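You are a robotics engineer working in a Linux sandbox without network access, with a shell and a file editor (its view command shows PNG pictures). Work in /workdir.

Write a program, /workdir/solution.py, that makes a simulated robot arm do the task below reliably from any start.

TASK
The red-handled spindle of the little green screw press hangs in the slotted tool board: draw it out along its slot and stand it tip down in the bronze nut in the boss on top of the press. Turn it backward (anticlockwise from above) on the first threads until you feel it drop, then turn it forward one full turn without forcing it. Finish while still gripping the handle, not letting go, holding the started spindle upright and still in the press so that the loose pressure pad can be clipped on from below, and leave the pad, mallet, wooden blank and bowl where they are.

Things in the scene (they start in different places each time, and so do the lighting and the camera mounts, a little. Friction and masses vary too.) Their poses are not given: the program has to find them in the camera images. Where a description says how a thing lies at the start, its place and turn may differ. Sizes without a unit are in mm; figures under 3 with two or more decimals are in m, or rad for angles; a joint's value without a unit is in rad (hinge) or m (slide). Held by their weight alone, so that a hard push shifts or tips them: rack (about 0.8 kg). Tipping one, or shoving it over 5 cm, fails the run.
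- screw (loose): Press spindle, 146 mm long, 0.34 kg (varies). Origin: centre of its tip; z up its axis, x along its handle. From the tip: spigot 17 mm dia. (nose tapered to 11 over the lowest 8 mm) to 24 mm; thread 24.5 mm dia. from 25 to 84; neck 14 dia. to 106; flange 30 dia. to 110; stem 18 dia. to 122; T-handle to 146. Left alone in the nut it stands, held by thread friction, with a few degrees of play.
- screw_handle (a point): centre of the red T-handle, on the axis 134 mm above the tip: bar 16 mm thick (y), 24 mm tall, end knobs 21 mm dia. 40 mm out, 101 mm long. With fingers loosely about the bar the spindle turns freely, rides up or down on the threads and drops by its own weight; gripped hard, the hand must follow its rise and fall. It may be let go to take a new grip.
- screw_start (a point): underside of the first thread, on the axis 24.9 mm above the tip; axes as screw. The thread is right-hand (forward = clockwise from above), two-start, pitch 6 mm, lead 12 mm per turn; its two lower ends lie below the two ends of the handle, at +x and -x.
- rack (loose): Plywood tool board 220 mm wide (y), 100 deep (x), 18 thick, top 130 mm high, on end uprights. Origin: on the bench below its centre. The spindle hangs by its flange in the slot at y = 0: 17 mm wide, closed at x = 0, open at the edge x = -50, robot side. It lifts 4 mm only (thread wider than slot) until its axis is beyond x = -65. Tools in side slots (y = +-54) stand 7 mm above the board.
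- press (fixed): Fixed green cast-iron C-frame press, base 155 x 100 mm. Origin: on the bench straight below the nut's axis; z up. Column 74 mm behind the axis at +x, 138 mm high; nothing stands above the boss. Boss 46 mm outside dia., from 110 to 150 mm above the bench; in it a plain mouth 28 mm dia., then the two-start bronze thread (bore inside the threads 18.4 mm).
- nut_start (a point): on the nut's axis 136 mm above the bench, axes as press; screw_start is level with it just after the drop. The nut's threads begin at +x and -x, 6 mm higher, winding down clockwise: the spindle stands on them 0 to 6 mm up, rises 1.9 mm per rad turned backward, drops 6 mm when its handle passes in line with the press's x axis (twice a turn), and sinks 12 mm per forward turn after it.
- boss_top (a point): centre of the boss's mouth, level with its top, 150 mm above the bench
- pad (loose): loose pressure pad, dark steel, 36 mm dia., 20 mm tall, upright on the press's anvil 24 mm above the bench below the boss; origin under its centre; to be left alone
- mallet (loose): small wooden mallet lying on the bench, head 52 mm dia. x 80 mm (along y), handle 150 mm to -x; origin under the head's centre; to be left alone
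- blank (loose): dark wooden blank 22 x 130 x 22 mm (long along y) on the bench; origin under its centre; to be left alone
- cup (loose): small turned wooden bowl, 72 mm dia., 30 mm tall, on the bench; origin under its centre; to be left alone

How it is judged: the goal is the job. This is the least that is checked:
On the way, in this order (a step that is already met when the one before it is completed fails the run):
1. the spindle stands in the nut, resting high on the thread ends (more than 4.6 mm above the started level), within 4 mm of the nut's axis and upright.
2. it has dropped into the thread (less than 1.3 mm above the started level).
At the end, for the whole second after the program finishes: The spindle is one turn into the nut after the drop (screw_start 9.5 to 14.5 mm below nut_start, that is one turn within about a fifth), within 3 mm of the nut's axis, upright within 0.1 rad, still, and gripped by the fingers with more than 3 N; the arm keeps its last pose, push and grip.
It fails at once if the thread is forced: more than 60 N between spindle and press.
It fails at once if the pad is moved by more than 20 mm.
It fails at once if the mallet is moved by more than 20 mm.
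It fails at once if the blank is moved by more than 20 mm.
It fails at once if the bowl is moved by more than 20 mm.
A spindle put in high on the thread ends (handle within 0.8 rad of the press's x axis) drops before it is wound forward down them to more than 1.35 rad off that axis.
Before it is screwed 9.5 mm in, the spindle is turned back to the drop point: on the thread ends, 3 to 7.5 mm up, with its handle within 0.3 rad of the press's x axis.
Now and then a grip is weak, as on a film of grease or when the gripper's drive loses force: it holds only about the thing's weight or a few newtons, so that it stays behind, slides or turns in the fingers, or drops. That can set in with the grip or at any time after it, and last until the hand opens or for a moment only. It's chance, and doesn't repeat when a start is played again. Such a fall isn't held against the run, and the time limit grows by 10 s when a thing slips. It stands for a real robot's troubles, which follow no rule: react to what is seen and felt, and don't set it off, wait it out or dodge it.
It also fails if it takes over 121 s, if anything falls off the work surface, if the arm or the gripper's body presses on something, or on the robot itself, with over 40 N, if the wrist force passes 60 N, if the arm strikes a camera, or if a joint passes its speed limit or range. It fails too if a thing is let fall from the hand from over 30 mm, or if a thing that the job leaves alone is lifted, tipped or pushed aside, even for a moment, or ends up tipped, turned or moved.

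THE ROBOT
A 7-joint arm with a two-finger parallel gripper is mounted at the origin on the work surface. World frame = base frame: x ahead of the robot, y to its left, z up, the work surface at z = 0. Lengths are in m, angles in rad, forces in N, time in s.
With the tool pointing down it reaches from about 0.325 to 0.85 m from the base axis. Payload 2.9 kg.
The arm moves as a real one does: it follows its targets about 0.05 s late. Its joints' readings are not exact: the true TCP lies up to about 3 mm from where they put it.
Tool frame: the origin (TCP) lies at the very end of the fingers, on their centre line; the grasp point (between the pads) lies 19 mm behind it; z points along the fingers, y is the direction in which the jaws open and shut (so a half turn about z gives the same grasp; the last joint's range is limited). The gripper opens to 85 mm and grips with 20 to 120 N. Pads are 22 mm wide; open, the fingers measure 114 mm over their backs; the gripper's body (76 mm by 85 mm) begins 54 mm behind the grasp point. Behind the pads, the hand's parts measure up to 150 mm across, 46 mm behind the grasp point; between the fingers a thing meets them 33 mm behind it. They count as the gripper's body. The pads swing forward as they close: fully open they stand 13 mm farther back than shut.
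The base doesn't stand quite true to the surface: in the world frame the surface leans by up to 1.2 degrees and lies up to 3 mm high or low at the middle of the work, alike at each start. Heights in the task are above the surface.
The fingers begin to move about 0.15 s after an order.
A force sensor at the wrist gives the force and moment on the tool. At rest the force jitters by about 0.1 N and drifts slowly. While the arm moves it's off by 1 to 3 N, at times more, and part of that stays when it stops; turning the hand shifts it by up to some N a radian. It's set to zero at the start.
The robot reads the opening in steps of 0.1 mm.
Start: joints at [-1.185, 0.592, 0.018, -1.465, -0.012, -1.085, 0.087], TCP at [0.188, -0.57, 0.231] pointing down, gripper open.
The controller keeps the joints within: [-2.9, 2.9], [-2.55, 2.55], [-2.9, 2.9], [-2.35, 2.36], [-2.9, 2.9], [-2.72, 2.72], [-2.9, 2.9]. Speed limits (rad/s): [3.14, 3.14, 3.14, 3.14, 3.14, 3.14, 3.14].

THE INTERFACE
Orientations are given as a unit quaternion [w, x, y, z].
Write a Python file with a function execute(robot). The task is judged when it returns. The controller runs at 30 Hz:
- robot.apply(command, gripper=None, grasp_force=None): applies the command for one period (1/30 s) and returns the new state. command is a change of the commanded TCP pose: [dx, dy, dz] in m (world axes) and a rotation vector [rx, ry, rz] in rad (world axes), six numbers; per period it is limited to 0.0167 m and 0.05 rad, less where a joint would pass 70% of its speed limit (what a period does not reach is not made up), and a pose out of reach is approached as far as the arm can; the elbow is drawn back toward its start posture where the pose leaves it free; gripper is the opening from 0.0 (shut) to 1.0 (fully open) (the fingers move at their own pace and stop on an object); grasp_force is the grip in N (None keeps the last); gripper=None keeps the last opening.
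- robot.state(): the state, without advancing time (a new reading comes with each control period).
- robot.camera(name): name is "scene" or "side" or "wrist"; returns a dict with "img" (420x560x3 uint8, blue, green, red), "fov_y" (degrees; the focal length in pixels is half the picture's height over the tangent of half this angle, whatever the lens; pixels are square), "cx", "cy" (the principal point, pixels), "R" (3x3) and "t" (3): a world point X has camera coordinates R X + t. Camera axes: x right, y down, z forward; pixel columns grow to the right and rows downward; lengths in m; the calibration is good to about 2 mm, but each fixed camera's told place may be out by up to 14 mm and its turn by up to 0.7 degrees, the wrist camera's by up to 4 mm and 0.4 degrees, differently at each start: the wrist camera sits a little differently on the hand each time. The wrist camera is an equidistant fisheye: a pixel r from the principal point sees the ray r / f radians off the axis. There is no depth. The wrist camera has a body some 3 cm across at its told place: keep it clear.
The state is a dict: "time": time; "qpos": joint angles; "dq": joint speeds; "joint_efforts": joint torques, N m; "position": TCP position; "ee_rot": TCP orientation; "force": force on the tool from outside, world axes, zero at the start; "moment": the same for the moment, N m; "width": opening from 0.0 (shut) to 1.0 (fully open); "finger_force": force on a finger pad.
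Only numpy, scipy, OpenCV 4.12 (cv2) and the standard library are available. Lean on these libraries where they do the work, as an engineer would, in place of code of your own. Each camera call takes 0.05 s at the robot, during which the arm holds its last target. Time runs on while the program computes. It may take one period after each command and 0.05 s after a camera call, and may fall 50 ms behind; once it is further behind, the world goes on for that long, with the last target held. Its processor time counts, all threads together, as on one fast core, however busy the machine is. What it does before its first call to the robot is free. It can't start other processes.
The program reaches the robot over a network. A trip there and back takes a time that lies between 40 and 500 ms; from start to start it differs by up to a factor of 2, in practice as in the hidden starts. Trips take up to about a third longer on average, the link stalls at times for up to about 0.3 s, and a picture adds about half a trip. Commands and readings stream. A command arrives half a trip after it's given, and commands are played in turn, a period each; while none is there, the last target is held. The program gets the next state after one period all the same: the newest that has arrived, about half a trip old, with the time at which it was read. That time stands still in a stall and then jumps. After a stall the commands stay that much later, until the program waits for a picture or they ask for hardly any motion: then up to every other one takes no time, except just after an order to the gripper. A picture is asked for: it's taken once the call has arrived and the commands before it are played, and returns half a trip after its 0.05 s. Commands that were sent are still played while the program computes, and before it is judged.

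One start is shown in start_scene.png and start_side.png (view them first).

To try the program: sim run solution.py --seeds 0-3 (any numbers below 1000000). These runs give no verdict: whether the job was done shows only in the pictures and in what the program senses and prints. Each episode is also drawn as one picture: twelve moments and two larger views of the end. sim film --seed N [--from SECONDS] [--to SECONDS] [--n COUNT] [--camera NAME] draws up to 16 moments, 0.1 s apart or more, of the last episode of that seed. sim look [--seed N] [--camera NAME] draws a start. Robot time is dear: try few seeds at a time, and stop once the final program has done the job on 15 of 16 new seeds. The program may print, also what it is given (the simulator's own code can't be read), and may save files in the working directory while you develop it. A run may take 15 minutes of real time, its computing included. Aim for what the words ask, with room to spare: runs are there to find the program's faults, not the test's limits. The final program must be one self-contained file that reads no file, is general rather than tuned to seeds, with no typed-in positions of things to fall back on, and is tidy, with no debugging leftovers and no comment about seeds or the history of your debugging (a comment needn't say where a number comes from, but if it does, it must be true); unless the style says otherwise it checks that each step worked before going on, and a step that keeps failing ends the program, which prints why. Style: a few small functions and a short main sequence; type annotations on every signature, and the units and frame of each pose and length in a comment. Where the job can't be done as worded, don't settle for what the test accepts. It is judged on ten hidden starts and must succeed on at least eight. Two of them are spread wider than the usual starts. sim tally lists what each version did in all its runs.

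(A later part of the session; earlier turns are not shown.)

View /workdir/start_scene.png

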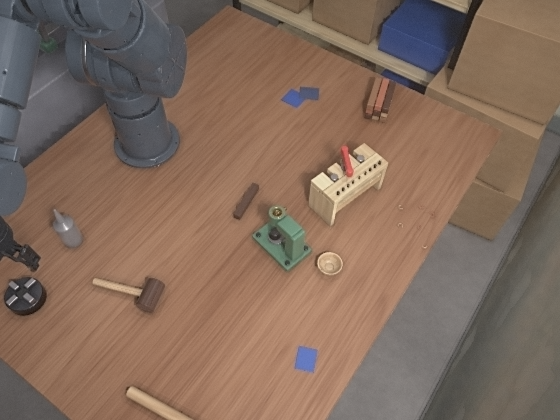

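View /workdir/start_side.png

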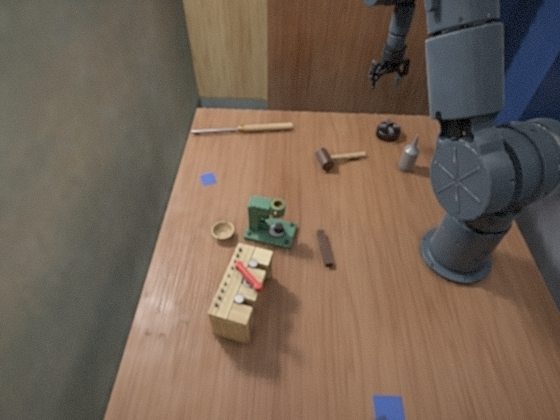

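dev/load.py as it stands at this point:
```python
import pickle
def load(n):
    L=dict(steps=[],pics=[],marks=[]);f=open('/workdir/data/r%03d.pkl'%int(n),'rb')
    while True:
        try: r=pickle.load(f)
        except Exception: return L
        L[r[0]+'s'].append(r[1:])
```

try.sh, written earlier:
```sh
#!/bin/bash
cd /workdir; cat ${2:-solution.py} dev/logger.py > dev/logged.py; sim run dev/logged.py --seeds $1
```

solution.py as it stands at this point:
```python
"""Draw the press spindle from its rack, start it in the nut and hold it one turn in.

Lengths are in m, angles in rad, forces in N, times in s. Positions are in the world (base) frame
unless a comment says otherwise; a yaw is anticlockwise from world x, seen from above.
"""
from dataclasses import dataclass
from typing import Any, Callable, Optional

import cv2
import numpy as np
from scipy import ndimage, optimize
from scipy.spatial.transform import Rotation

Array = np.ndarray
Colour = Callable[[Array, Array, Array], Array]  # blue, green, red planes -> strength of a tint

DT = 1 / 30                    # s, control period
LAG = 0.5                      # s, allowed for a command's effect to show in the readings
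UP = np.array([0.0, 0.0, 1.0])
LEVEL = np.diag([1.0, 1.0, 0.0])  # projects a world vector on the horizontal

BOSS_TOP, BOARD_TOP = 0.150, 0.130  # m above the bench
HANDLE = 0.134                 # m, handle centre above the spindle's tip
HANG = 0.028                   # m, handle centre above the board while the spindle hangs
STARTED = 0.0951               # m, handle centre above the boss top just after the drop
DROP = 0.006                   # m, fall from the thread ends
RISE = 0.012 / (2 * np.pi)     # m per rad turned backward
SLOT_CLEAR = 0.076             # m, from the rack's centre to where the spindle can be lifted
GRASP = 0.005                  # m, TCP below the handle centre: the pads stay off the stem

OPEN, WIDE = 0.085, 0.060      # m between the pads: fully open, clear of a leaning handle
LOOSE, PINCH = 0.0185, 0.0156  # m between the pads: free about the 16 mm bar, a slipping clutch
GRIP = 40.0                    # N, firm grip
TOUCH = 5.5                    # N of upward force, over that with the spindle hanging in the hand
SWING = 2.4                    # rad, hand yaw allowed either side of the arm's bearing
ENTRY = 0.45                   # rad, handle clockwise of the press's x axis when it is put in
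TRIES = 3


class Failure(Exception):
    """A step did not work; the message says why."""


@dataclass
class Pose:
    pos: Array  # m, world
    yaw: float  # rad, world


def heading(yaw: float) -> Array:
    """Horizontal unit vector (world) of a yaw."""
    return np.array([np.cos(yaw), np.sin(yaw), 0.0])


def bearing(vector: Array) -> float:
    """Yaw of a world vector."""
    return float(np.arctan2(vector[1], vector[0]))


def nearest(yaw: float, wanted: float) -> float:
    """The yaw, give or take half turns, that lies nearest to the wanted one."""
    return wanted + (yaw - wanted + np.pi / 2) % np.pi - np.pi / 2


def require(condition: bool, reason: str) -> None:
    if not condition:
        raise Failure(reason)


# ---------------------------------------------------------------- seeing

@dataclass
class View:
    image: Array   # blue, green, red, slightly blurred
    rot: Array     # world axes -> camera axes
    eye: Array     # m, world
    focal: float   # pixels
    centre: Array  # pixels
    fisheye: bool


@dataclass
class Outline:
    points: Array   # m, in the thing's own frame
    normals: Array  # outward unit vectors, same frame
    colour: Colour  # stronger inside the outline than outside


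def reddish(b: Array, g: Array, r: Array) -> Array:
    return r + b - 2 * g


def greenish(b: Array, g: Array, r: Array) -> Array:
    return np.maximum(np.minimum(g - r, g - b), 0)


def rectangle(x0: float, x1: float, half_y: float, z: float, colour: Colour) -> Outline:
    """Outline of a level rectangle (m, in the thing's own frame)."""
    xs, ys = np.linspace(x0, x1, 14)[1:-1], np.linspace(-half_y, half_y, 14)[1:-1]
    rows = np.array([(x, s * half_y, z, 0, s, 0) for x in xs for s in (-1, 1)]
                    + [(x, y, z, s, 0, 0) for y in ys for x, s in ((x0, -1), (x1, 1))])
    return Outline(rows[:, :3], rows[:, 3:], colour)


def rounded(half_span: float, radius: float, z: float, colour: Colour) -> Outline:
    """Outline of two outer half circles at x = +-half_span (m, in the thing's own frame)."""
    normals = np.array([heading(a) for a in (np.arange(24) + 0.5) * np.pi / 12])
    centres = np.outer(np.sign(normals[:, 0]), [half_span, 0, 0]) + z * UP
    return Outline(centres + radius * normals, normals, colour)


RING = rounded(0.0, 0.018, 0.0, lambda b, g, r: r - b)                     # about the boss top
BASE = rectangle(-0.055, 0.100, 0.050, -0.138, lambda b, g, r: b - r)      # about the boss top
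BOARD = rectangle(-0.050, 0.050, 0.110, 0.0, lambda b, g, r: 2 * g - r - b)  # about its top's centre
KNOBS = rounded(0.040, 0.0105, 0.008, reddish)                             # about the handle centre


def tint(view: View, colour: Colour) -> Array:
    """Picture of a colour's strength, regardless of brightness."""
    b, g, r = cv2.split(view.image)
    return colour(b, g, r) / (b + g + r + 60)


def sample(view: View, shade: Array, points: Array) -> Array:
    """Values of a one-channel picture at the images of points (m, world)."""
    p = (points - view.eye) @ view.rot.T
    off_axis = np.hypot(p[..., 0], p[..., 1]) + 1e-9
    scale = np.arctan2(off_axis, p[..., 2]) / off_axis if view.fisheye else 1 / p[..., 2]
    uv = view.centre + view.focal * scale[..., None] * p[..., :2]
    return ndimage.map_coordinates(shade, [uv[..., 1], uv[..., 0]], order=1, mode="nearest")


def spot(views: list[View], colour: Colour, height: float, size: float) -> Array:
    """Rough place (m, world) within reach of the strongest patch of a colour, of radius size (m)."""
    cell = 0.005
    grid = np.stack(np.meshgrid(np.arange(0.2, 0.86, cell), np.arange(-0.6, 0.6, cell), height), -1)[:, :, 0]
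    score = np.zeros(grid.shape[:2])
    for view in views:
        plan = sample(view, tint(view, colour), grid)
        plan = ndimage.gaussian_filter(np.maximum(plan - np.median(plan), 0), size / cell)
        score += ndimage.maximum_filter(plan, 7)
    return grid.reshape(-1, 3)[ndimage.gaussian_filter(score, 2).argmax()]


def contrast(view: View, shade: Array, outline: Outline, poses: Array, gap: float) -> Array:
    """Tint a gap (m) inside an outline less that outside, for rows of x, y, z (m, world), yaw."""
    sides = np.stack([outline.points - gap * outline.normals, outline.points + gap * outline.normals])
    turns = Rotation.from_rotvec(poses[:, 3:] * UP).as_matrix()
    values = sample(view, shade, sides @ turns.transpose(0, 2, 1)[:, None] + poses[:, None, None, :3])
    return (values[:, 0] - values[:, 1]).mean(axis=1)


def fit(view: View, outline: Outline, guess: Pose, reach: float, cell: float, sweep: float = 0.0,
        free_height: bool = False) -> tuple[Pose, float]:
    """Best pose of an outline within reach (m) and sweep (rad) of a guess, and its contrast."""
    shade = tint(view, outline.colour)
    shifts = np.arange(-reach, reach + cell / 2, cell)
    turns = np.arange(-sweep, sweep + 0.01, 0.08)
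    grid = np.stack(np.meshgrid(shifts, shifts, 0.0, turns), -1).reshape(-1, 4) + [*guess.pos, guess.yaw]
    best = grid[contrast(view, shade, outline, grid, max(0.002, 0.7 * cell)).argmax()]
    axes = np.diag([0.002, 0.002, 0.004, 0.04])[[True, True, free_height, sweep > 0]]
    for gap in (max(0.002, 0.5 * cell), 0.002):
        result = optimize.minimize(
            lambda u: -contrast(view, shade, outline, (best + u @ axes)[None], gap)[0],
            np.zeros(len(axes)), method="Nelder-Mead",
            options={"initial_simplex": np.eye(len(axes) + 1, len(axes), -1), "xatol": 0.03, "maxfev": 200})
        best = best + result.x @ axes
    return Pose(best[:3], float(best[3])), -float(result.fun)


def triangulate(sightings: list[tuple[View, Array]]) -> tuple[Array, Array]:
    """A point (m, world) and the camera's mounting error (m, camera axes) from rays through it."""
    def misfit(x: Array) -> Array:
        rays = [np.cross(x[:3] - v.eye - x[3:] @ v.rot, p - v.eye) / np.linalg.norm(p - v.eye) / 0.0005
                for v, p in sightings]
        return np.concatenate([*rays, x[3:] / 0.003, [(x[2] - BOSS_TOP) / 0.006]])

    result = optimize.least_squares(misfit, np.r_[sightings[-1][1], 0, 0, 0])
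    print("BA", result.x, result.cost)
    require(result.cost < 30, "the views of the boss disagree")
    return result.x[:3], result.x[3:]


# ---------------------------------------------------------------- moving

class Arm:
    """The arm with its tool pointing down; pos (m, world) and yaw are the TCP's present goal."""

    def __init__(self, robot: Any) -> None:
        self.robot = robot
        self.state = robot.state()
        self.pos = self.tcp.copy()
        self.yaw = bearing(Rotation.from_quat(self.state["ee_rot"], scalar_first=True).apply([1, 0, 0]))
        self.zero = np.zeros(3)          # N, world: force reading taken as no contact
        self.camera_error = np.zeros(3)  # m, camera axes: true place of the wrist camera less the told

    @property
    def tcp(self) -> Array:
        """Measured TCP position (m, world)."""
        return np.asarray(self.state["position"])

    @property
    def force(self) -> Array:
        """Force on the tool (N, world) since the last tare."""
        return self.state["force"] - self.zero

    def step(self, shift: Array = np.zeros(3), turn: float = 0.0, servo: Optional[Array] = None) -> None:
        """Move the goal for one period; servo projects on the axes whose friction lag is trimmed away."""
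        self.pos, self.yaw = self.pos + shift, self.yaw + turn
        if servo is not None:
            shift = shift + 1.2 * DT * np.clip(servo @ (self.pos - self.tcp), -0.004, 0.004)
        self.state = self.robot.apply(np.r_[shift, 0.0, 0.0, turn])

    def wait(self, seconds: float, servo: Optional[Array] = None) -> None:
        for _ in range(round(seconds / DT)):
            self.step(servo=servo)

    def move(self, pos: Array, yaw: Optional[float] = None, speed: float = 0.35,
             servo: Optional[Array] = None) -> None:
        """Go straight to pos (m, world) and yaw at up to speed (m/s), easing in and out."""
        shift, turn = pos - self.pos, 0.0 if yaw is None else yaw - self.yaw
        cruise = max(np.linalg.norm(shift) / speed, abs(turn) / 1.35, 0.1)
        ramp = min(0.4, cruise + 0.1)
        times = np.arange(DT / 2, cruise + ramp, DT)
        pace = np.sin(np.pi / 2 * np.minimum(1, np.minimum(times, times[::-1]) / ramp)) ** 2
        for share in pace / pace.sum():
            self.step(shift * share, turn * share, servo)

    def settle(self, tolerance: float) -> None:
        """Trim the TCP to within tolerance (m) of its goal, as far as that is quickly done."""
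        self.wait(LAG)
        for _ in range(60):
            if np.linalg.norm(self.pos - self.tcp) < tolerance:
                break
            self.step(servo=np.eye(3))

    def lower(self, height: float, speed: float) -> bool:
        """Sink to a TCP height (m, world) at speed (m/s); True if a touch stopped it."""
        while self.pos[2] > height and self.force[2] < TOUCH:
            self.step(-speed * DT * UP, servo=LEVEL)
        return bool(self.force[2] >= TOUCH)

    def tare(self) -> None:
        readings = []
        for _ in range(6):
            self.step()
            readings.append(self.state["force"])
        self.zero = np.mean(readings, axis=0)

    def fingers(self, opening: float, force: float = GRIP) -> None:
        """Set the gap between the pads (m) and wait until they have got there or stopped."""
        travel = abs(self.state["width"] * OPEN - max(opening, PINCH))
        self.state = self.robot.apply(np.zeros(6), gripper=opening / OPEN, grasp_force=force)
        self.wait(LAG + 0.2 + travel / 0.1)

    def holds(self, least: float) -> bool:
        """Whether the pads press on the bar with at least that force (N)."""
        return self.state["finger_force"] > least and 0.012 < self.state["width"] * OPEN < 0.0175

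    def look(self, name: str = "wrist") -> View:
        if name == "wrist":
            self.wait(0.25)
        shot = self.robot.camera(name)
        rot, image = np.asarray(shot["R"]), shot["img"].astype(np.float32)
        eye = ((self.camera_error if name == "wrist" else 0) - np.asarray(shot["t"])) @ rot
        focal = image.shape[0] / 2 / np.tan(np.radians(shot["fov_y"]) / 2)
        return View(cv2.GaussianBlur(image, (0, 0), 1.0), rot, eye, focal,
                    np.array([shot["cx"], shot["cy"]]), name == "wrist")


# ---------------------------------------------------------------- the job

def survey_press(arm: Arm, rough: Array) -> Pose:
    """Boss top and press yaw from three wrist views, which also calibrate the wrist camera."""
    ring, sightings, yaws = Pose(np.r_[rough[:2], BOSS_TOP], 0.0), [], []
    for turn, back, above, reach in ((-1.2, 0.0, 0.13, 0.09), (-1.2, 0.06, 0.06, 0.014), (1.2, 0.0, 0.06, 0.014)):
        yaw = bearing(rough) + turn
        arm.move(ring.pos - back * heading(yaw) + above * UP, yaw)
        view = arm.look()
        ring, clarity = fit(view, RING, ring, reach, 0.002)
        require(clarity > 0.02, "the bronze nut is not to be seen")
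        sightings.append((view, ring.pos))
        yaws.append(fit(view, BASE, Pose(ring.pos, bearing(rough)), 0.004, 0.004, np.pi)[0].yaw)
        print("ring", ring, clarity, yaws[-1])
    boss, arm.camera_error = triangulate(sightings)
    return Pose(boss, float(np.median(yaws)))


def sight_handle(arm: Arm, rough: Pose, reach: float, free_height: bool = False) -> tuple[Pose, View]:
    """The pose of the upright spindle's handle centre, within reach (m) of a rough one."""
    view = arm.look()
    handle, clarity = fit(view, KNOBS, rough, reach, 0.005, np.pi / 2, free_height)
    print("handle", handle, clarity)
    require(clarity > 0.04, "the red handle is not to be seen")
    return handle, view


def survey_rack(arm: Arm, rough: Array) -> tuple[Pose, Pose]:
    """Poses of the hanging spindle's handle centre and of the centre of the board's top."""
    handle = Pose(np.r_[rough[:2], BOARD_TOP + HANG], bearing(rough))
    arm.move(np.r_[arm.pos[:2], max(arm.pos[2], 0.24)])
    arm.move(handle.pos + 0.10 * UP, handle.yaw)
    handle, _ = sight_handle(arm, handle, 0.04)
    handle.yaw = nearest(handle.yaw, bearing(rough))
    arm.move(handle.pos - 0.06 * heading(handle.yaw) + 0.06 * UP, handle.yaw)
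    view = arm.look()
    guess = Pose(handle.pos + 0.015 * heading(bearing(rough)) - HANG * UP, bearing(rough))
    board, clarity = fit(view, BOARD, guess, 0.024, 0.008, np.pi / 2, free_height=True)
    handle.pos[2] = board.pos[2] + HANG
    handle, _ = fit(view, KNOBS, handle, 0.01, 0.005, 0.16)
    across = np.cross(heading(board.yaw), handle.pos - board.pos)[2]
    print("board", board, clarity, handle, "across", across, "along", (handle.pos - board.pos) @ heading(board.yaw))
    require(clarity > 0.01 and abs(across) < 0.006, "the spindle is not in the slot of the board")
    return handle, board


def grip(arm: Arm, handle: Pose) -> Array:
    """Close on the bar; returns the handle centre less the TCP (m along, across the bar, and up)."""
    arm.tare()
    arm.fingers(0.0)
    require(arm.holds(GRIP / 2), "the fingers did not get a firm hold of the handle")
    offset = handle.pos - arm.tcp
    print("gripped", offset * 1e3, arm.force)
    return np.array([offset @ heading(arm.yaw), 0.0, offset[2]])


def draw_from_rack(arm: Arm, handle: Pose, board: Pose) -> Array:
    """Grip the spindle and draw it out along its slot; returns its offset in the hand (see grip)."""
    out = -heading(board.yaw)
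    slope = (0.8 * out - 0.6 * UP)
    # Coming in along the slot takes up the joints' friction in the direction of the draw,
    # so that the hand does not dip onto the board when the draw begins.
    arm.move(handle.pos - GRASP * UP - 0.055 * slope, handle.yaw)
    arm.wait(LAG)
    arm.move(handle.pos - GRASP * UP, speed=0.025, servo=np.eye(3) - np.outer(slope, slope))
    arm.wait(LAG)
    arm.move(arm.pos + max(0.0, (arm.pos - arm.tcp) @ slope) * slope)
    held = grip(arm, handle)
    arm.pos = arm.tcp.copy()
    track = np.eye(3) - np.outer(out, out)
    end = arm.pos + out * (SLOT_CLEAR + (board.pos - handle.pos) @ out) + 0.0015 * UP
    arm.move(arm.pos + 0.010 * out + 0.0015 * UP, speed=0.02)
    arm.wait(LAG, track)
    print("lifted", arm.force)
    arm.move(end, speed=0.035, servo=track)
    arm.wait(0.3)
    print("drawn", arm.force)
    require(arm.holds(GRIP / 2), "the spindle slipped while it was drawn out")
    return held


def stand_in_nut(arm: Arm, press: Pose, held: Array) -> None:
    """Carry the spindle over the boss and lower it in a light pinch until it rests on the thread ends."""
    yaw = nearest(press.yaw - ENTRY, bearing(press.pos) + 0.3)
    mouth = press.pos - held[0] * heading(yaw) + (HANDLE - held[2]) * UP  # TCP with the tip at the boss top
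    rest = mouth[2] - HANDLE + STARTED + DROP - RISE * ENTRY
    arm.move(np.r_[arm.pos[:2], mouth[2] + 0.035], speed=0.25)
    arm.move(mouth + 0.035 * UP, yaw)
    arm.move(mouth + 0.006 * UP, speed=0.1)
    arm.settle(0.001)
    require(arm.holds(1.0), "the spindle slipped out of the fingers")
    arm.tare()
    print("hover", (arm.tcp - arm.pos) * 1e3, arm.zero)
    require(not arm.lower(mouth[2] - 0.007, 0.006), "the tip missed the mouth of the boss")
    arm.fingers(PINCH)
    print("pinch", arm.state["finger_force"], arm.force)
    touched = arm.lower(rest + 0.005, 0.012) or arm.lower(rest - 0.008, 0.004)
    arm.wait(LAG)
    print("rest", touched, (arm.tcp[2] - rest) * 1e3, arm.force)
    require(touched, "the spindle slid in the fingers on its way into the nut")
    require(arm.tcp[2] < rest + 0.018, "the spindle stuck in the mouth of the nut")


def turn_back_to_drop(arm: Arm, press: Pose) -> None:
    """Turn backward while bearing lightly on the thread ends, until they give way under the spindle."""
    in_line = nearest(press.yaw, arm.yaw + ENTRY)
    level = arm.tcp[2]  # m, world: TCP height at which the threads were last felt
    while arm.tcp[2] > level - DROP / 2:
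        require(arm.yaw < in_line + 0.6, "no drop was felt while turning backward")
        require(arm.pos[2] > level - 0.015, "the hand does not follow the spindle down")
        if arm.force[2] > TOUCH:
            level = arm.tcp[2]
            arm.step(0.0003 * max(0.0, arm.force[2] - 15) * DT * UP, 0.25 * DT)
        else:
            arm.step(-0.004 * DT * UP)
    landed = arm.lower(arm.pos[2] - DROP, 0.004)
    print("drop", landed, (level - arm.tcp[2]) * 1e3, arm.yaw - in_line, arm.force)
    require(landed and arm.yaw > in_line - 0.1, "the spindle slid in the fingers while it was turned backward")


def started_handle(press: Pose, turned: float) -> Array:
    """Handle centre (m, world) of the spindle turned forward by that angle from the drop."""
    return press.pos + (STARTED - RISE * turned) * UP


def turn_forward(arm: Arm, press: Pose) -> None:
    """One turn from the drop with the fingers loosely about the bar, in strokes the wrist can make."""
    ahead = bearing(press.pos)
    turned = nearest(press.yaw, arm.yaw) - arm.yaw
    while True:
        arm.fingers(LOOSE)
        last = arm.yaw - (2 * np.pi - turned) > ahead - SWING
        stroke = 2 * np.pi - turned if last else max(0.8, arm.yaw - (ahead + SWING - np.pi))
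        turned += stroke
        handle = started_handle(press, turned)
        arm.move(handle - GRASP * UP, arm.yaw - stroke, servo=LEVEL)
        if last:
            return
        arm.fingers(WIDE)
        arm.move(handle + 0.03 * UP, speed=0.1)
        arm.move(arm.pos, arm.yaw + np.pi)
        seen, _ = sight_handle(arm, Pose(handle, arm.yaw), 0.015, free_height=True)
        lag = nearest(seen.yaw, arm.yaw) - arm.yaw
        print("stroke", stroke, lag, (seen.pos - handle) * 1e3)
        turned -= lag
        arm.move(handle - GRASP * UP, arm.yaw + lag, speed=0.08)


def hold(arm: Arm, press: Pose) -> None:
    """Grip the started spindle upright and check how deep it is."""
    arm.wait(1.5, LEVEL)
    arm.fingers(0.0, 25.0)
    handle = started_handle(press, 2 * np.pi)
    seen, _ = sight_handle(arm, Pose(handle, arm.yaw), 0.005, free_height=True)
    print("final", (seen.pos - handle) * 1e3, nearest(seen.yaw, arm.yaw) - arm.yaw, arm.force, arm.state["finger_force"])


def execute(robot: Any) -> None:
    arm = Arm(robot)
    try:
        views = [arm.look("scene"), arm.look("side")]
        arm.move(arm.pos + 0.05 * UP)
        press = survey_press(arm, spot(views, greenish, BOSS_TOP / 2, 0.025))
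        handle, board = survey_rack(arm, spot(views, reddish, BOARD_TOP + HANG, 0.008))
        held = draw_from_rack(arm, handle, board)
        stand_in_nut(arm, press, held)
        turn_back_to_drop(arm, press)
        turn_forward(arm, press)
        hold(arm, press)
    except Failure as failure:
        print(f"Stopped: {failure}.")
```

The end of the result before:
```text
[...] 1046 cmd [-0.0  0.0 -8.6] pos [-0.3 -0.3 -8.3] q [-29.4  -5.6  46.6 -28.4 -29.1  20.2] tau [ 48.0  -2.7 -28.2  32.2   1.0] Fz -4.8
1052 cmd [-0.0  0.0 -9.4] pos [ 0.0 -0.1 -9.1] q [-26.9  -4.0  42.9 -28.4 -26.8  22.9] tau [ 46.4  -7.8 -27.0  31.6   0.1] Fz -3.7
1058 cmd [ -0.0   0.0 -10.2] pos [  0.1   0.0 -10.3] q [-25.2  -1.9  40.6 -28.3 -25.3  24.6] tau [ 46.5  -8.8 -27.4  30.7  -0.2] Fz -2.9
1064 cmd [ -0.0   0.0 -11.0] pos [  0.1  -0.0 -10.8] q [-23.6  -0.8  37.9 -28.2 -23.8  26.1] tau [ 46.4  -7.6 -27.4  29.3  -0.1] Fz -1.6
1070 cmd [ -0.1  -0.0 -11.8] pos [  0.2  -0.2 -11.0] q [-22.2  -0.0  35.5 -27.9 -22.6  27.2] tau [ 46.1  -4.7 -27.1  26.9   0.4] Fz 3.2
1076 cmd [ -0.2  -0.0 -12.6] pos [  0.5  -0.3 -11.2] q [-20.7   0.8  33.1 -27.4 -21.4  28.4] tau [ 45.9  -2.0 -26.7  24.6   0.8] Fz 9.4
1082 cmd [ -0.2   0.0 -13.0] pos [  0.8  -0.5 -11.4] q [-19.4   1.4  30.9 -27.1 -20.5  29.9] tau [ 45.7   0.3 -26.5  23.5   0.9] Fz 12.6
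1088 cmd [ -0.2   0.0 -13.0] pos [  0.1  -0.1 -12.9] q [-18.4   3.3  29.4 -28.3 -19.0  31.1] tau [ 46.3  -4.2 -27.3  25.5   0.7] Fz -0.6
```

```bash
cd /workdir; cat > dev/k.py <<'E'
import sys,numpy as np
from load import load
np.set_printoptions(precision=1,suppress=True,linewidth=200,floatmode='fixed',sign=' ')
for n in (0,1,2,3):
    L=load(n);S=L['steps'];C=np.cumsum([s[0] for s in S],0)[:,:3]
    P=np.array([s[3]['position'] for s in S]);P0=L['pics'][0][3]['position'];print(n,P0*1e3,L['pics'][1][3]['position']*1e3)
    E=(P[9:]-C[:-9]-[.188,-.57,.231])*1e3
    slow=np.array([np.abs(C[max(i-12,0):i+9]-C[i]).max()<.006 for i in range(len(E))])
    for a in range(0,len(E),150):
        m=slow[a:a+150]
        if m.sum()>10: print('  ',a,m.sum(),np.median(E[a:a+150][m],0),E[a:a+150][m].std(0))
    print('  at pics',[ (p[3]['position']-C[p[2]-1]-[.188,-.57,.231])*1e3 for p in L['pics'][2:7]])
E
python3 dev/k.py
```

```text
0 [ 188.2 -566.3  228.9] [ 188.1 -566.3  228.9]
   300 108 [-0.5  0.0 -0.1] [ 1.0  1.0  2.0]
   450 150 [-0.2 -0.1 -0.1] [ 0.7  1.2  0.9]
   600 24 [-0.2  0.1  0.6] [ 0.3  0.9  0.6]
   750 116 [ 0.0  0.2  0.3] [ 0.3  0.4  1.3]
   900 150 [ 0.1  0.2  0.7] [ 0.2  0.2  0.4]
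   1050 150 [ 0.3  0.2  1.1] [ 0.5  0.8  0.5]
   1200 150 [ 0.2 -0.3  0.2] [ 1.2  1.3  1.9]
   1350 150 [ 0.4  0.0  0.3] [ 0.9  0.3  0.7]
   1500 128 [ 0.2 -0.2  0.1] [ 2.1  0.7  0.9]
   1650 121 [ 0.8  0.4 -0.0] [ 1.0  0.4  0.5]
   1800 127 [-0.2  0.3  0.5] [ 1.3  1.0  1.0]
   1950 121 [ 0.8  0.3  0.1] [ 1.3  0.5  0.6]
   2100 78 [-0.0  0.2  0.4] [ 0.5  0.2  0.1]
  at pics [array([-0.8, -0.7,  0.3]), array([ 0.3, -0.1,  0.4]), array([-0.3, -0.3,  0.7]), array([ 0.4,  0.2,  1.2]), array([-1.5,  1.8, -1.2])]
1 [ 188.1 -566.3  228.9] [ 188.1 -566.3  228.9]
   300 85 [ 0.0  0.2  0.2] [ 0.4  0.1  1.1]
   450 150 [ 0.0  0.2  0.3] [ 0.1  0.0  0.0]
   600 150 [-0.1  0.2  0.1] [ 0.2  0.3  0.1]
   750 150 [ 1.5 -0.6  1.4] [ 0.7  0.3  1.7]
   900 150 [ 1.5 -0.6 -3.5] [ 0.7  0.2  1.3]
   1050 137 [ 0.1  0.6  0.2] [ 0.2  0.2  0.3]
  at pics [array([ 0.2, -0.9,  0.5]), array([-2.0, -1.9, -1.2]), array([ 0.7,  0.2,  0.6]), array([ 0.8,  0.9,  0.6]), array([ 0.2,  0.2,  0.7])]
2 [ 188.1 -566.3  228.9] [ 188.1 -566.3  228.9]
   150 17 [-0.2  0.2 -0.2] [ 0.3  0.3  0.5]
   300 92 [ 0.1  0.2  1.1] [ 0.6  0.4  0.5]
   450 38 [ 4.5  0.3 -0.5] [ 1.9  0.1  0.9]
   600 107 [ 0.0  0.2  0.1] [ 0.1  0.0  0.7]
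   750 150 [ 0.1  0.2  0.4] [ 0.2  0.2  0.8]
   900 150 [ 0.7 -0.5  0.1] [ 1.2  1.0  2.6]
   1050 122 [ 0.8  0.1  0.3] [ 1.7  0.7  1.5]
   1200 120 [-0.4 -0.4  3.1] [ 1.0  0.7  1.6]
   1350 122 [ 1.5  0.6 -0.1] [ 1.3  1.0  1.6]
   1500 120 [-0.4  0.1  0.4] [ 1.2  0.8  1.6]
   1650 104 [ 0.1  0.6  0.3] [ 1.1  0.9  0.9]
  at pics [array([ 0.1,  0.1,  0.6]), array([ 0.8, -1.1,  1.5]), array([-0.4,  0.0, -0.9]), array([ 0.1, -0.3,  0.2]), array([ 0.8, -0.0,  0.5])]
3 [ 188.2 -566.3  228.9] [ 188.1 -566.3  228.9]
   300 77 [-0.1 -0.1  0.4] [ 1.2  0.6  0.2]
   450 66 [ 0.3  0.2  0.4] [ 0.4  0.5  0.2]
   600 76 [ 0.0  0.2  0.4] [ 0.4  0.1  0.6]
   750 150 [ 1.1  0.2  0.4] [ 1.5  1.1  2.1]
   900 150 [ 0.1  0.2  0.5] [ 1.3  1.3  2.0]
   1050 122 [ 0.5  0.3  2.7] [ 1.3  0.9  1.5]
   1200 120 [ 0.4  0.7 -0.0] [ 0.9  0.8  0.6]
   1350 107 [-0.1 -0.2  2.7] [ 0.8  0.6  1.1]
   1500 136 [ 0.3  0.6  0.2] [ 0.8  0.8  0.6]
   1650 39 [ 0.0  0.2  0.3] [ 0.1  0.2  0.0]
  at pics [array([ 0.1, -0.5,  0.2]), array([-1.1, -0.8,  1.1]), array([ 1.2,  0.2,  1.3]), array([ 1.7,  0.3, -0.9]), array([-1.5,  0.8, -0.1])]
```

```bash
cd /workdir; cat > dev/v6.py <<'E'
import sys,pickle;sys.path[:0]=['dev','.']
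from solution import *
from load import load
import solution
np.set_printoptions(precision=4,suppress=True,linewidth=180)
def mk(c):
    rot=np.asarray(c['R'])
    return View(cv2.GaussianBlur(c['img'].astype(np.float32),(0,0),1.),rot,-rot.T@c['t'],210/np.tan(np.radians(c['fov_y'])/2),np.array([c['cx'],c['cy']]),True)
sets=[([mk(p[1]) for p in pickle.load(open('data/p1_6045.pkl','rb'))[1][3:7]],(.426,.19))]
for n,g in ((0,(.536,-.177)),(1,(.469,.242)),(2,(.59,-.144)),(3,(.47,.096))): sets.append(([mk(p[1]) for p in load(n)['pics'][2:5]],g))
for name,col in (('warm',lambda b,g,r:r-b),('notgreen',lambda b,g,r:-greenish(b,g,r)),('mix',lambda b,g,r:np.minimum(r-b,.25*r)-3*greenish(b,g,r)),('r-g',lambda b,g,r:r-g)):
    print(name);O=rounded(0,.018,0,col)
    for V,g in sets:
        f=[fit(v,O,Pose(np.r_[g,.15],0),.09,.002) for v in V]
        try: triangulate([(v,p.pos) for v,(p,_) in zip(V,f)])
        except Failure: pass
        print('     ',np.array([c for _,c in f]))
E
python3 dev/v6.py
```

```text
warm
BA [ 0.4267  0.1901  0.1509  0.0041 -0.0013 -0.0002] 1.1736507202524196
      [0.0575 0.0788 0.1047 0.0436]
BA [ 0.5361 -0.1775  0.15    0.0001 -0.0035 -0.0011] 0.8985517426302361
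      [0.0824 0.1437 0.1179]
BA [ 0.4688  0.2422  0.1499  0.0011 -0.0004 -0.0002] 0.23890623180002654
      [0.0876 0.1425 0.1293]
BA [ 0.5915 -0.144   0.1492  0.0011  0.0001 -0.0002] 0.17446232985089738
      [0.0925 0.1307 0.1142]
BA [ 0.47    0.0957  0.1398  0.0002  0.0003 -0.0026] 3.8482588272001244
      [0.0487 0.1381 0.127 ]
notgreen
BA [0.4391 0.1776 0.174  0.0163 0.0131 0.0089] 878.102716291702
      [0.0147 0.0178 0.0313 0.0179]
BA [ 0.5361 -0.1776  0.1498  0.0001 -0.0034 -0.0012] 0.8736974785310809
      [0.0256 0.051  0.0305]
BA [ 0.4686  0.2421  0.1482  0.001  -0.001  -0.0008] 0.5500601150300738
      [0.0308 0.0446 0.043 ]
BA [ 0.5914 -0.1442  0.147   0.0009 -0.0003 -0.0009] 0.34188922517906406
      [0.0293 0.0433 0.0319]
BA [ 0.4693  0.0965  0.1462 -0.0003  0.0021 -0.0003] 0.46837830875070263
      [0.0178 0.0474 0.0445]
mix
BA [ 0.4271  0.1902  0.1514  0.0042 -0.0011  0.0001] 1.3522254015757724
      [0.0797 0.1093 0.1663 0.0678]
BA [ 0.5361 -0.1776  0.1496  0.0001 -0.0035 -0.0012] 0.9257903174942552
      [0.1294 0.2485 0.1682]
BA [ 0.4687  0.2421  0.1491  0.0011 -0.0006 -0.0004] 0.2683970108198181
      [0.1569 0.2324 0.2175]
BA [ 0.5915 -0.1442  0.1479  0.001  -0.0001 -0.0006] 0.20700283861474425
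      [0.1535 0.2207 0.173 ]
BA [ 0.4695  0.0965  0.1463 -0.0002  0.0021 -0.0003] 0.6628757524783534
      [0.0929 0.2388 0.2236]
r-g
BA [0.4751 0.1881 0.2983 0.0169 0.0377 0.0511] 2057.628370223065
      [0.0425 0.0567 0.0797 0.0232]
BA [ 0.5361 -0.1775  0.1506  0.     -0.0033 -0.0009] 0.8843346189965976
      [0.0677 0.1114 0.0841]
BA [ 0.4687  0.2422  0.1497  0.0011 -0.0005 -0.0002] 0.19505227172862594
      [0.0633 0.1031 0.0943]
BA [ 0.5915 -0.1441  0.1488  0.001   0.0001 -0.0003] 0.13758316268687426
      [0.0653 0.0922 0.0785]
BA [ 0.4616  0.0914  0.1615 -0.0058  0.0133  0.0062] 1570.7594605643365
      [0.0368 0.0995 0.0929]
```

```bash
cd /workdir; python3 - <<'E'
s=open('solution.py').read()
a=s.index("# ---------------------------------------------------------------- moving")
head=s[:a]
head=head.replace('''LEVEL = np.diag([1.0, 1.0, 0.0])  # projects a world vector on the horizontal
''','''START_TCP = np.array([0.188, -0.570, 0.231])  # m, world: the controller's target at the start
''')
head=head.replace("from dataclasses","from collections import deque\nfrom dataclasses")
head=head.replace('''LOOSE, PINCH = 0.0185, 0.0156  # m between the pads: free about the 16 mm bar, a slipping clutch
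GRIP = 40.0                    # N, firm grip
''','''BAR, LOOSE = 0.016, 0.0185     # m between the pads: touching the bar, free about it
GRIP, PINCH = 40.0, 4.5        # N on a pad: firm, and light enough to slip before the thread is forced
''')
head=head.replace("ENTRY = 0.45                   # rad, handle clockwise of the press's x axis when it is put in\n","")
head=head.replace('''def rectangle(''','''def bronze(b: Array, g: Array, r: Array) -> Array:
    return np.minimum(r - b, r / 4) - 3 * greenish(b, g, r)


def rectangle(''',1)
head=head.replace("RING = rounded(0.0, 0.018, 0.0, lambda b, g, r: r - b)                     #","RING = rounded(0.0, 0.018, 0.0, bronze)                                    #")
head=head.replace("rounded(0.040, 0.0105, 0.008, reddish)","rounded(0.040, 0.0105, 0.010, reddish)")
head=head.replace("/ 0.006]])","/ 0.004]])").replace("np.r_[sightings[-1][1], 0, 0, 0])","np.r_[sightings[-1][1], 0, 0, 0], loss=\"soft_l1\")")
body='''# ---------------------------------------------------------------- moving

class Arm:
    """The arm with its tool pointing down; pos (m, world) and yaw are the TCP's present target."""

    def __init__(self, robot: Any) -> None:
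        self.robot = robot
        self.state = robot.state()
        self.pos = START_TCP.copy()
        self.yaw = bearing(Rotation.from_quat(self.state["ee_rot"], scalar_first=True).apply([1, 0, 0]))
        self.recent = deque([0.0], maxlen=8)  # N, the last readings of the upward force
        self.zero = 0.0                       # N, the reading taken as no contact
        self.camera_error = np.zeros(3)       # m, camera axes: the wrist camera's true place less the told
        self.order: dict[str, float] = {}     # gripper order that goes with the next step

    @property
    def tcp(self) -> Array:
        """Measured TCP position (m, world)."""
        return np.asarray(self.state["position"])

    @property
    def push(self) -> float:
        """Upward force on the tool (N) since the last tare."""
        return self.recent[-1] - self.zero

    def tare(self) -> None:
        self.zero = float(np.mean(self.recent))

    def step(self, shift: Array = np.zeros(3), turn: float = 0.0) -> None:
        """Move the target by shift (m, world) and turn (rad) in one period."""
        self.pos, self.yaw = self.pos + shift, self.yaw + turn
        self.state = self.robot.apply(np.r_[shift, 0.0, 0.0, turn], **self.order)
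        self.order = {}
        self.recent.append(float(self.state["force"][2]))

    def glide(self, shift: Array, seconds: float) -> None:
        """Move by shift (m, world) at an even pace."""
        count = max(1, round(seconds / DT))
        for _ in range(count):
            self.step(shift / count)

    def wait(self, seconds: float) -> None:
        self.glide(np.zeros(3), seconds)

    def move(self, pos: Array, yaw: Optional[float] = None, speed: float = 0.35) -> None:
        """Go straight to pos (m, world) and yaw at up to speed (m/s), easing in and out."""
        shift, turn = pos - self.pos, 0.0 if yaw is None else yaw - self.yaw
        cruise = max(np.linalg.norm(shift) / speed, abs(turn) / 1.35, 0.1)
        ramp = min(0.4, cruise + 0.1)
        times = np.arange(DT / 2, cruise + ramp, DT)
        pace = np.sin(np.pi / 2 * np.minimum(1, np.minimum(times, times[::-1]) / ramp)) ** 2
        for share in pace / pace.sum():
            self.step(shift * share, turn * share)

    def feel(self, shift: Array, seconds: float) -> bool:
        """Glide by shift (m, world) unless a touch from below stops it; True if one did."""
        count = max(1, round(seconds / DT))
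        for _ in range(count):
            self.step(shift / count)
            if self.push > TOUCH:
                return True
        return False

    def set_fingers(self, opening: float, force: float = GRIP) -> None:
        """Order a gap between the pads (m) and a grip (N), without waiting."""
        self.order = {"gripper": opening / OPEN, "grasp_force": force}

    def fingers(self, opening: float, force: float = GRIP) -> None:
        """Order a gap between the pads (m) and wait until they have got there or stopped."""
        self.set_fingers(opening, force)
        self.wait(LAG + 0.2 + abs(self.state["width"] * OPEN - max(opening, BAR)) / 0.14)

    def holds(self, least: float) -> bool:
        """Whether the pads press on the bar with at least that force (N)."""
        return self.state["finger_force"] > least and abs(self.state["width"] * OPEN - BAR) < 0.003

    def look(self, name: str = "wrist") -> View:
        if name == "wrist":
            self.wait(0.25)
        shot = self.robot.camera(name)
        rot, image = np.asarray(shot["R"]), shot["img"].astype(np.float32)
        eye = ((self.camera_error if name == "wrist" else 0) - np.asarray(shot["t"])) @ rot
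        focal = image.shape[0] / 2 / np.tan(np.radians(shot["fov_y"]) / 2)
        return View(cv2.GaussianBlur(image, (0, 0), 1.0), rot, eye, focal,
                    np.array([shot["cx"], shot["cy"]]), name == "wrist")


# ---------------------------------------------------------------- the job

def survey_press(arm: Arm, rough: Array) -> Pose:
    """Boss top and press yaw from four wrist views, which also calibrate the wrist camera."""
    ring, sightings, yaws = Pose(np.r_[rough[:2], BOSS_TOP], 0.0), [], []
    # Hand yaw off the bearing (rad), TCP behind and above the boss (m), search radius (m).
    for turn, back, above, reach in ((-1.2, 0.02, 0.13, 0.09), (-1.2, 0.075, 0.06, 0.016),
                                     (0.0, 0.0, 0.06, 0.016), (1.2, 0.0, 0.06, 0.016)):
        yaw = bearing(rough) + turn
        arm.move(ring.pos - back * heading(yaw) + above * UP, yaw)
        view = arm.look()
        ring, clarity = fit(view, RING, ring, reach, 0.002)
        require(clarity > 0.03, "the bronze nut is not to be seen")
        sightings.append((view, ring.pos))
        yaws.append(fit(view, BASE, Pose(ring.pos, bearing(rough)), 0.004, 0.004, np.pi)[0].yaw)
        print("ring", ring.pos, round(clarity, 3), round(yaws[-1], 3))
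    boss, arm.camera_error = triangulate(sightings)
    return Pose(boss, float(np.median(yaws)))


def sight_handle(arm: Arm, rough: Pose, reach: float, free_height: bool = False) -> Pose:
    """Pose of the upright spindle's handle centre, within reach (m) of a rough one."""
    handle, clarity = fit(arm.look(), KNOBS, rough, reach, 0.005, np.pi / 2, free_height)
    print("handle", handle, round(clarity, 3))
    require(clarity > 0.04, "the red handle is not to be seen")
    return Pose(handle.pos, nearest(handle.yaw, rough.yaw))


def survey_rack(arm: Arm, rough: Array) -> tuple[Pose, Pose]:
    """Poses of the hanging spindle's handle centre and of the centre of the board's top."""
    handle = Pose(np.r_[rough[:2], BOARD_TOP + HANG], bearing(rough))
    arm.move(np.r_[arm.pos[:2], max(arm.pos[2], 0.23)])
    arm.move(handle.pos + 0.10 * UP, handle.yaw)
    handle = sight_handle(arm, handle, 0.04)
    arm.move(handle.pos - 0.06 * heading(handle.yaw) + 0.06 * UP, handle.yaw)
    view = arm.look()
    guess = Pose(handle.pos + 0.015 * heading(bearing(rough)) - HANG * UP, bearing(rough))
    board, clarity = fit(view, BOARD, guess, 0.024, 0.008, np.pi / 2, free_height=True)
    handle.pos[2] = board.pos[2] + HANG
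    handle, _ = fit(view, KNOBS, handle, 0.01, 0.005, 0.16)
    across = np.cross(heading(board.yaw), handle.pos - board.pos)[2]
    print("board", board, round(clarity, 3), handle, "across", round(across, 4), "along", round((handle.pos - board.pos) @ heading(board.yaw), 4))
    require(clarity > 0.01 and abs(across) < 0.006, "the spindle is not in the slot of the board")
    return handle, board


def draw_from_rack(arm: Arm, handle: Pose, board: Pose) -> bool:
    """Grip the spindle and draw it out along its slot; False, and the hand open, if the grip is weak.

    The hand creeps along the slot all the while: starting from rest, the friction in the joints
    would make it dip hard onto the board.
    """
    out = -heading(board.yaw)
    creep = 0.004 * out  # m/s, world
    grasp = handle.pos - GRASP * UP
    arm.move(grasp - 0.065 * out + 0.022 * UP, handle.yaw)
    arm.glide(grasp - 0.005 * out - arm.pos, 2.6)
    arm.glide(0.6 * creep, 0.6)
    arm.set_fingers(0.0)
    arm.glide(0.6 * creep, 0.6)
    arm.tare()
    arm.glide(0.3 * creep, 0.3)
    firm = arm.feel(2 * creep - 0.003 * UP, 2.0) and arm.holds(GRIP / 2)
    print("gripped", firm, (arm.pos - grasp) * 1e3, arm.push, arm.state["finger_force"])
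    if not firm:
        arm.fingers(OPEN)
        return False
    arm.glide(0.006 * out + (grasp[2] + 0.0017 - arm.pos[2]) * UP, 0.8)
    arm.move(arm.pos + out * (SLOT_CLEAR + (board.pos - arm.pos) @ out), speed=0.035)
    print("drawn", arm.push)
    return True


def tcp_on_thread(press: Pose, turned: float) -> Array:
    """TCP (m, world) for the grasp of a spindle that is turned forward by that angle from the drop."""
    return press.pos + (STARTED - RISE * turned - GRASP) * UP


def enter_nut(arm: Arm, press: Pose, yaw: float) -> None:
    """Carry the spindle over the boss and lower its spigot into the nut's bore."""
    mouth = press.pos + (HANDLE - GRASP) * UP  # m, world: TCP with the tip level with the boss top
    arm.move(np.r_[arm.pos[:2], mouth[2] + 0.035], speed=0.2)
    arm.move(mouth + 0.035 * UP, yaw, speed=0.3)
    for nudge in 0.003 * np.array([np.zeros(3), *(heading(k * np.pi / 2) for k in range(4))]):
        arm.move(mouth + nudge + 0.005 * UP, speed=0.05)
        arm.wait(LAG)
        arm.tare()
        require(arm.holds(0.5), "the spindle has slipped out of the fingers")
        print("hover", (arm.tcp - arm.pos) * 1e3, arm.zero)
        if not arm.feel(-0.020 * UP, 3.6):
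            return
        arm.move(arm.pos + 0.012 * UP, speed=0.05)
    raise Failure("the spindle's tip does not go into the nut")


def pinch(arm: Arm) -> None:
    """Set the fingers to carry the spindle but let it slide under a push of some 10 N."""
    opening = BAR - 0.00022
    for _ in range(3):
        arm.fingers(opening)
        excess = arm.state["finger_force"] - PINCH
        print("pinch", opening, arm.state["finger_force"], arm.push)
        if abs(excess) < 1.0:
            return
        opening += np.clip(excess / 25000, -0.0002, 0.0003)  # the pads yield by 25 N per mm


def feel_drop(arm: Arm, in_line: float) -> bool:
    """Turn backward, bearing lightly on the thread ends, until they give way under the spindle.

    in_line is the hand yaw at which the drop is due. False if the spindle slid in the fingers instead.
    """
    level, floor = -np.inf, arm.pos[2] - 0.036  # m, world: TCP when the threads were last felt, and lowest
    while arm.tcp[2] > level - DROP / 2:
        if arm.yaw > in_line + 0.6 or arm.pos[2] < floor:
            return False
        if arm.push > TOUCH:
            level = arm.tcp[2]
            arm.step(0.0003 * max(0.0, arm.push - 16) * DT * UP, 0.2 * DT)
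        else:
            arm.step(-0.004 * DT * UP, 0.2 * DT * (arm.yaw < in_line - 0.45))
    landed = arm.feel(-DROP * UP, 1.5)
    print("drop", landed, (level - arm.tcp[2]) * 1e3, arm.yaw - in_line, arm.push, level)
    return landed and arm.yaw > in_line - 0.1


def new_grip(arm: Arm, grasp: Array, turn: float) -> Pose:
    """Let go, turn the hand (rad), and come down to grasp (m, world) in line with the handle, as seen."""
    arm.fingers(WIDE)
    arm.move(grasp + 0.035 * UP, speed=0.1)
    arm.move(arm.pos, arm.yaw + turn)
    handle = sight_handle(arm, Pose(grasp + GRASP * UP, arm.yaw), 0.015, free_height=True)
    print("regrip", handle.yaw - arm.yaw, (handle.pos - grasp - GRASP * UP) * 1e3)
    require(abs(handle.pos[2] - GRASP - grasp[2]) < 0.009, "the spindle is not at its height in the nut")
    arm.move(grasp, handle.yaw, speed=0.08)
    return handle


def start_thread(arm: Arm, press: Pose) -> float:
    """Stand the spindle in the nut and turn it backward until it drops; returns the drop's hand yaw."""
    in_line = nearest(press.yaw, bearing(press.pos) + 0.5)
    enter_nut(arm, press, in_line - 1.3)
    for _ in range(TRIES):
        pinch(arm)
        if feel_drop(arm, in_line):
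            print("level", tcp_on_thread(press, 0)[2] + DROP)
            return in_line
        handle = new_grip(arm, tcp_on_thread(press, 0.0) + DROP / 2 * UP, 0.0)
        if handle.yaw > in_line + 0.2 and handle.pos[2] < press.pos[2] + STARTED + 0.0045:
            print("The spindle slid in the fingers, and is seen to have dropped.")
            return in_line
    raise Failure("no drop was felt while turning backward")


def turn_forward(arm: Arm, press: Pose, in_line: float) -> None:
    """One turn on from the drop, the fingers loosely about the bar, in strokes that the wrist can make."""
    lowest = bearing(press.pos) - SWING
    for _ in range(2 * TRIES):
        arm.fingers(LOOSE)
        last = in_line - 2 * np.pi > lowest
        yaw = in_line - 2 * np.pi if last else np.clip(arm.yaw - 2.2, lowest, lowest + 2 * SWING - np.pi)
        arm.move(tcp_on_thread(press, in_line - yaw), yaw)
        if last:
            return
        new_grip(arm, arm.pos, np.pi)
        in_line += np.pi
    raise Failure("the spindle does not turn with the hand")


def hold(arm: Arm) -> None:
    """Grip the started spindle once the arm has come to rest."""
    arm.wait(1.5)
    arm.tare()
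    for _ in range(TRIES):
        arm.fingers(0.0, 20.0)
        arm.wait(0.3)
        print("final", arm.push, arm.state["finger_force"], (arm.tcp - arm.pos) * 1e3)
        if arm.holds(12.0) and abs(arm.push) < 20.0:
            return
        arm.fingers(WIDE)
    raise Failure("the fingers get no firm hold of the started spindle")


def fetch(arm: Arm, rough: Array) -> None:
    """Take the spindle from the rack, near rough (m, world), with a new look after a weak grip."""
    for _ in range(TRIES):
        handle, board = survey_rack(arm, rough)
        if draw_from_rack(arm, handle, board):
            return
        rough = handle.pos
    raise Failure("the fingers get no firm hold of the spindle in the rack")


def execute(robot: Any) -> None:
    arm = Arm(robot)
    try:
        views = [arm.look("scene"), arm.look("side")]
        arm.move(arm.pos + 0.05 * UP)
        press = survey_press(arm, spot(views, greenish, BOSS_TOP / 2, 0.025))
        fetch(arm, spot(views, reddish, BOARD_TOP + HANG, 0.008))
        in_line = start_thread(arm, press)
        turn_forward(arm, press, in_line)
        hold(arm)
    except Failure as failure:
        print(f"Stopped: {failure}.")
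'''
open('solution.py','w').write(head+body)
E
dev/try.sh 4-6
```

```text
seed 4: ran (70.55 s, 0.22 s of it while the program computed)
  peaks (forces smoothed over 0.04 s; joint_speed as a share of its limit): {'wrist_N': 25.19, 'joint_speed': 0.47}
  printed:
    log 4
    3.4 [85] ring [ 0.5928 -0.1443  0.15  ] 0.165 -0.578
    4.8 [111] ring [ 0.5927 -0.1437  0.15  ] 0.22 -0.579
    6.9 [158] ring [ 0.5925 -0.1434  0.15  ] 0.137 -0.572
    8.8 [205] ring [ 0.591  -0.1428  0.15  ] 0.17 -0.583
    8.8 [205] BA [ 0.5915 -0.1442  0.1484  0.001   0.0001 -0.0009] 0.3032154327016634
    10.9 [258] handle Pose(pos=array([0.5673, 0.1249, 0.158 ]), yaw=-0.029653169054760682) 0.119
    12.1 [280] board Pose(pos=array([0.5832, 0.1252, 0.1265]), yaw=0.05767323519826096) 0.037 Pose(pos=array([0.5671, 0.1248, 0.1545]), yaw=-0.03582138109982002) across 0.0005 along -0.0161
    18.0 [444] gripped True [-3.3943 -0.196  -0.9   ] 5.530696474291843 42.318329215049744
    20.6 [523] drawn -2.860004099124129
    25.1 [657] hover [0.11   0.1548 0.7273] -3.050590496925876
    29.4 [786] pinch 0.01578 5.373987480998039 0.047188806315432874
    44.0 [1223] handle Pose(pos=array([ 0.5915, -0.1323,  0.2425]), yaw=-0.17256685722713871) 0.17
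    44.0 [1223] regrip -0.2005553763274208 [-0.0577 11.8584 -4.0015]
    45.3 [1248] The spindle slid in the fingers, and is seen to have dropped.
    53.1 [1481] handle Pose(pos=array([ 0.5834, -0.1376,  0.2399]), yaw=0.8034309119422498) 0.171
    53.1 [1481] regrip 0.03440511557959747 [-8.1425  6.5685 -0.1685]
    62.1 [1739] handle Pose(pos=array([ 0.5993, -0.1402,  0.2371]), yaw=1.8079812353500482) 0.195
    62.1 [1739] regrip 0.06295766981800521 [7.8101 3.9361 1.215 ]
    69.0 [1935] final 1.6611210778027428 25.317716002464294 [0.0346 0.1324 0.3783]
seed 5: ran (66.28 s, 0.17 s of it while the program computed)
  peaks (forces smoothed over 0.04 s; joint_speed as a share of its limit): {'wrist_N': 25.33, 'joint_speed': 0.63}
  printed:
    log 5
    3.8 [94] ring [0.4717 0.0932 0.15  ] 0.115 -0.294
    5.5 [125] ring [0.4702 0.0946 0.15  ] 0.248 -0.297
    7.5 [172] ring [0.4732 0.0973 0.15  ] 0.222 -0.288
    9.4 [219] ring [0.4706 0.0999 0.15  ] 0.219 -0.298
    9.4 [219] BA [ 0.4695  0.0965  0.1472 -0.0003  0.0024 -0.0008] 1.143368340895853
    12.1 [286] handle Pose(pos=array([ 0.5002, -0.2068,  0.158 ]), yaw=-0.22895667665678635) 0.161
    13.3 [307] board Pose(pos=array([ 0.5106, -0.2082,  0.1295]), yaw=-0.13643550102923568) 0.025 Pose(pos=array([ 0.5001, -0.2067,  0.1575]), yaw=-0.22762398208771537) across 0.0001 along -0.0106
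    19.1 [468] gripped True [-2.9721  0.408  -0.75  ] 5.645300675963877 41.19991600513458
    21.9 [552] drawn -2.334185454425511
    26.0 [675] hover [-0.4492  1.0975 -1.1475] -2.6818886229659706
    30.3 [804] pinch 0.01578 4.828408733010292 0.3883899298661255
    41.1 [1127] drop True 4.183677095097704 0.15333333333333 5.546033249531668 0.24132508115643647
    41.1 [1127] level 0.2432810670771306
    48.5 [1349] handle Pose(pos=array([0.4767, 0.0938, 0.2404]), yaw=0.9564466916417688) 0.231
    48.5 [1349] regrip 0.01204822879172851 [ 7.185  -2.7304  1.7918]
    57.8 [1608] handle Pose(pos=array([0.4763, 0.1018, 0.2372]), yaw=1.9028879003393278) 0.234
    57.8 [1608] regrip 0.004848555107765495 [6.8441 5.2406 2.7387]
    64.7 [1800] final 1.2495568482373494 24.586134552955627 [0.0857 0.1853 0.3498]
seed 6: ran (64.34 s, 0.15 s of it while the program computed)
  peaks (forces smoothed over 0.04 s; joint_speed as a share of its limit): {'wrist_N': 21.4, 'joint_speed': 0.45}
  printed:
    log 6
    3.4 [86] ring [ 0.5027 -0.1012  0.15  ] 0.148 -0.169
    4.9 [113] ring [ 0.5031 -0.1015  0.15  ] 0.224 -0.169
    6.8 [160] ring [ 0.5015 -0.1023  0.15  ] 0.151 -0.177
    8.7 [207] ring [ 0.5028 -0.104   0.15  ] 0.186 -0.179
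    8.7 [207] BA [ 0.5035 -0.1024  0.1513 -0.     -0.0012  0.0004] 0.2116243010360197
    10.9 [263] handle Pose(pos=array([0.5664, 0.2005, 0.158 ]), yaw=-0.37984028656297514) 0.138
    12.5 [299] board Pose(pos=array([0.5864, 0.2067, 0.1299]), yaw=0.3070166371892909) 0.018 Pose(pos=array([0.5665, 0.2008, 0.1579]), yaw=-0.3836252620154117) across 0.0004 along -0.0208
    18.3 [459] gripped True [-2.7326 -0.8664 -0.7   ] 5.988076478162922 41.86530947685242
    20.8 [535] drawn -2.9226201247674717
    24.9 [657] hover [-0.4864  0.1909 -3.0219] -3.1060459910747724
    29.2 [786] pinch 0.01578 4.569075107574463 -0.40461336058491115
    39.5 [1097] drop True 3.866623615375736 0.1199999999999977 6.037451875015545 0.24449574947319613
    39.5 [1097] level 0.2474331140605377
    47.0 [1322] handle Pose(pos=array([ 0.5104, -0.1063,  0.2434]), yaw=0.8705012136743425) 0.203
    47.0 [1322] regrip -0.01805739495124903 [ 6.9847 -3.8713  0.905 ]
    56.1 [1581] handle Pose(pos=array([ 0.5102, -0.0965,  0.2405]), yaw=1.8913152417924657) 0.218
    56.1 [1581] regrip 0.07922137452833033 [6.7033 5.9144 2.3235]
    62.9 [1770] final 0.8952828107352336 23.03560048341751 [0.0678 0.1663 0.3444]
seed 4 drawn, picture: /workdir/pics/film_9_4.png
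seed 5 drawn, picture: /workdir/pics/film_9_5.png
seed 6 drawn, picture: /workdir/pics/film_9_6.png
3 run
```

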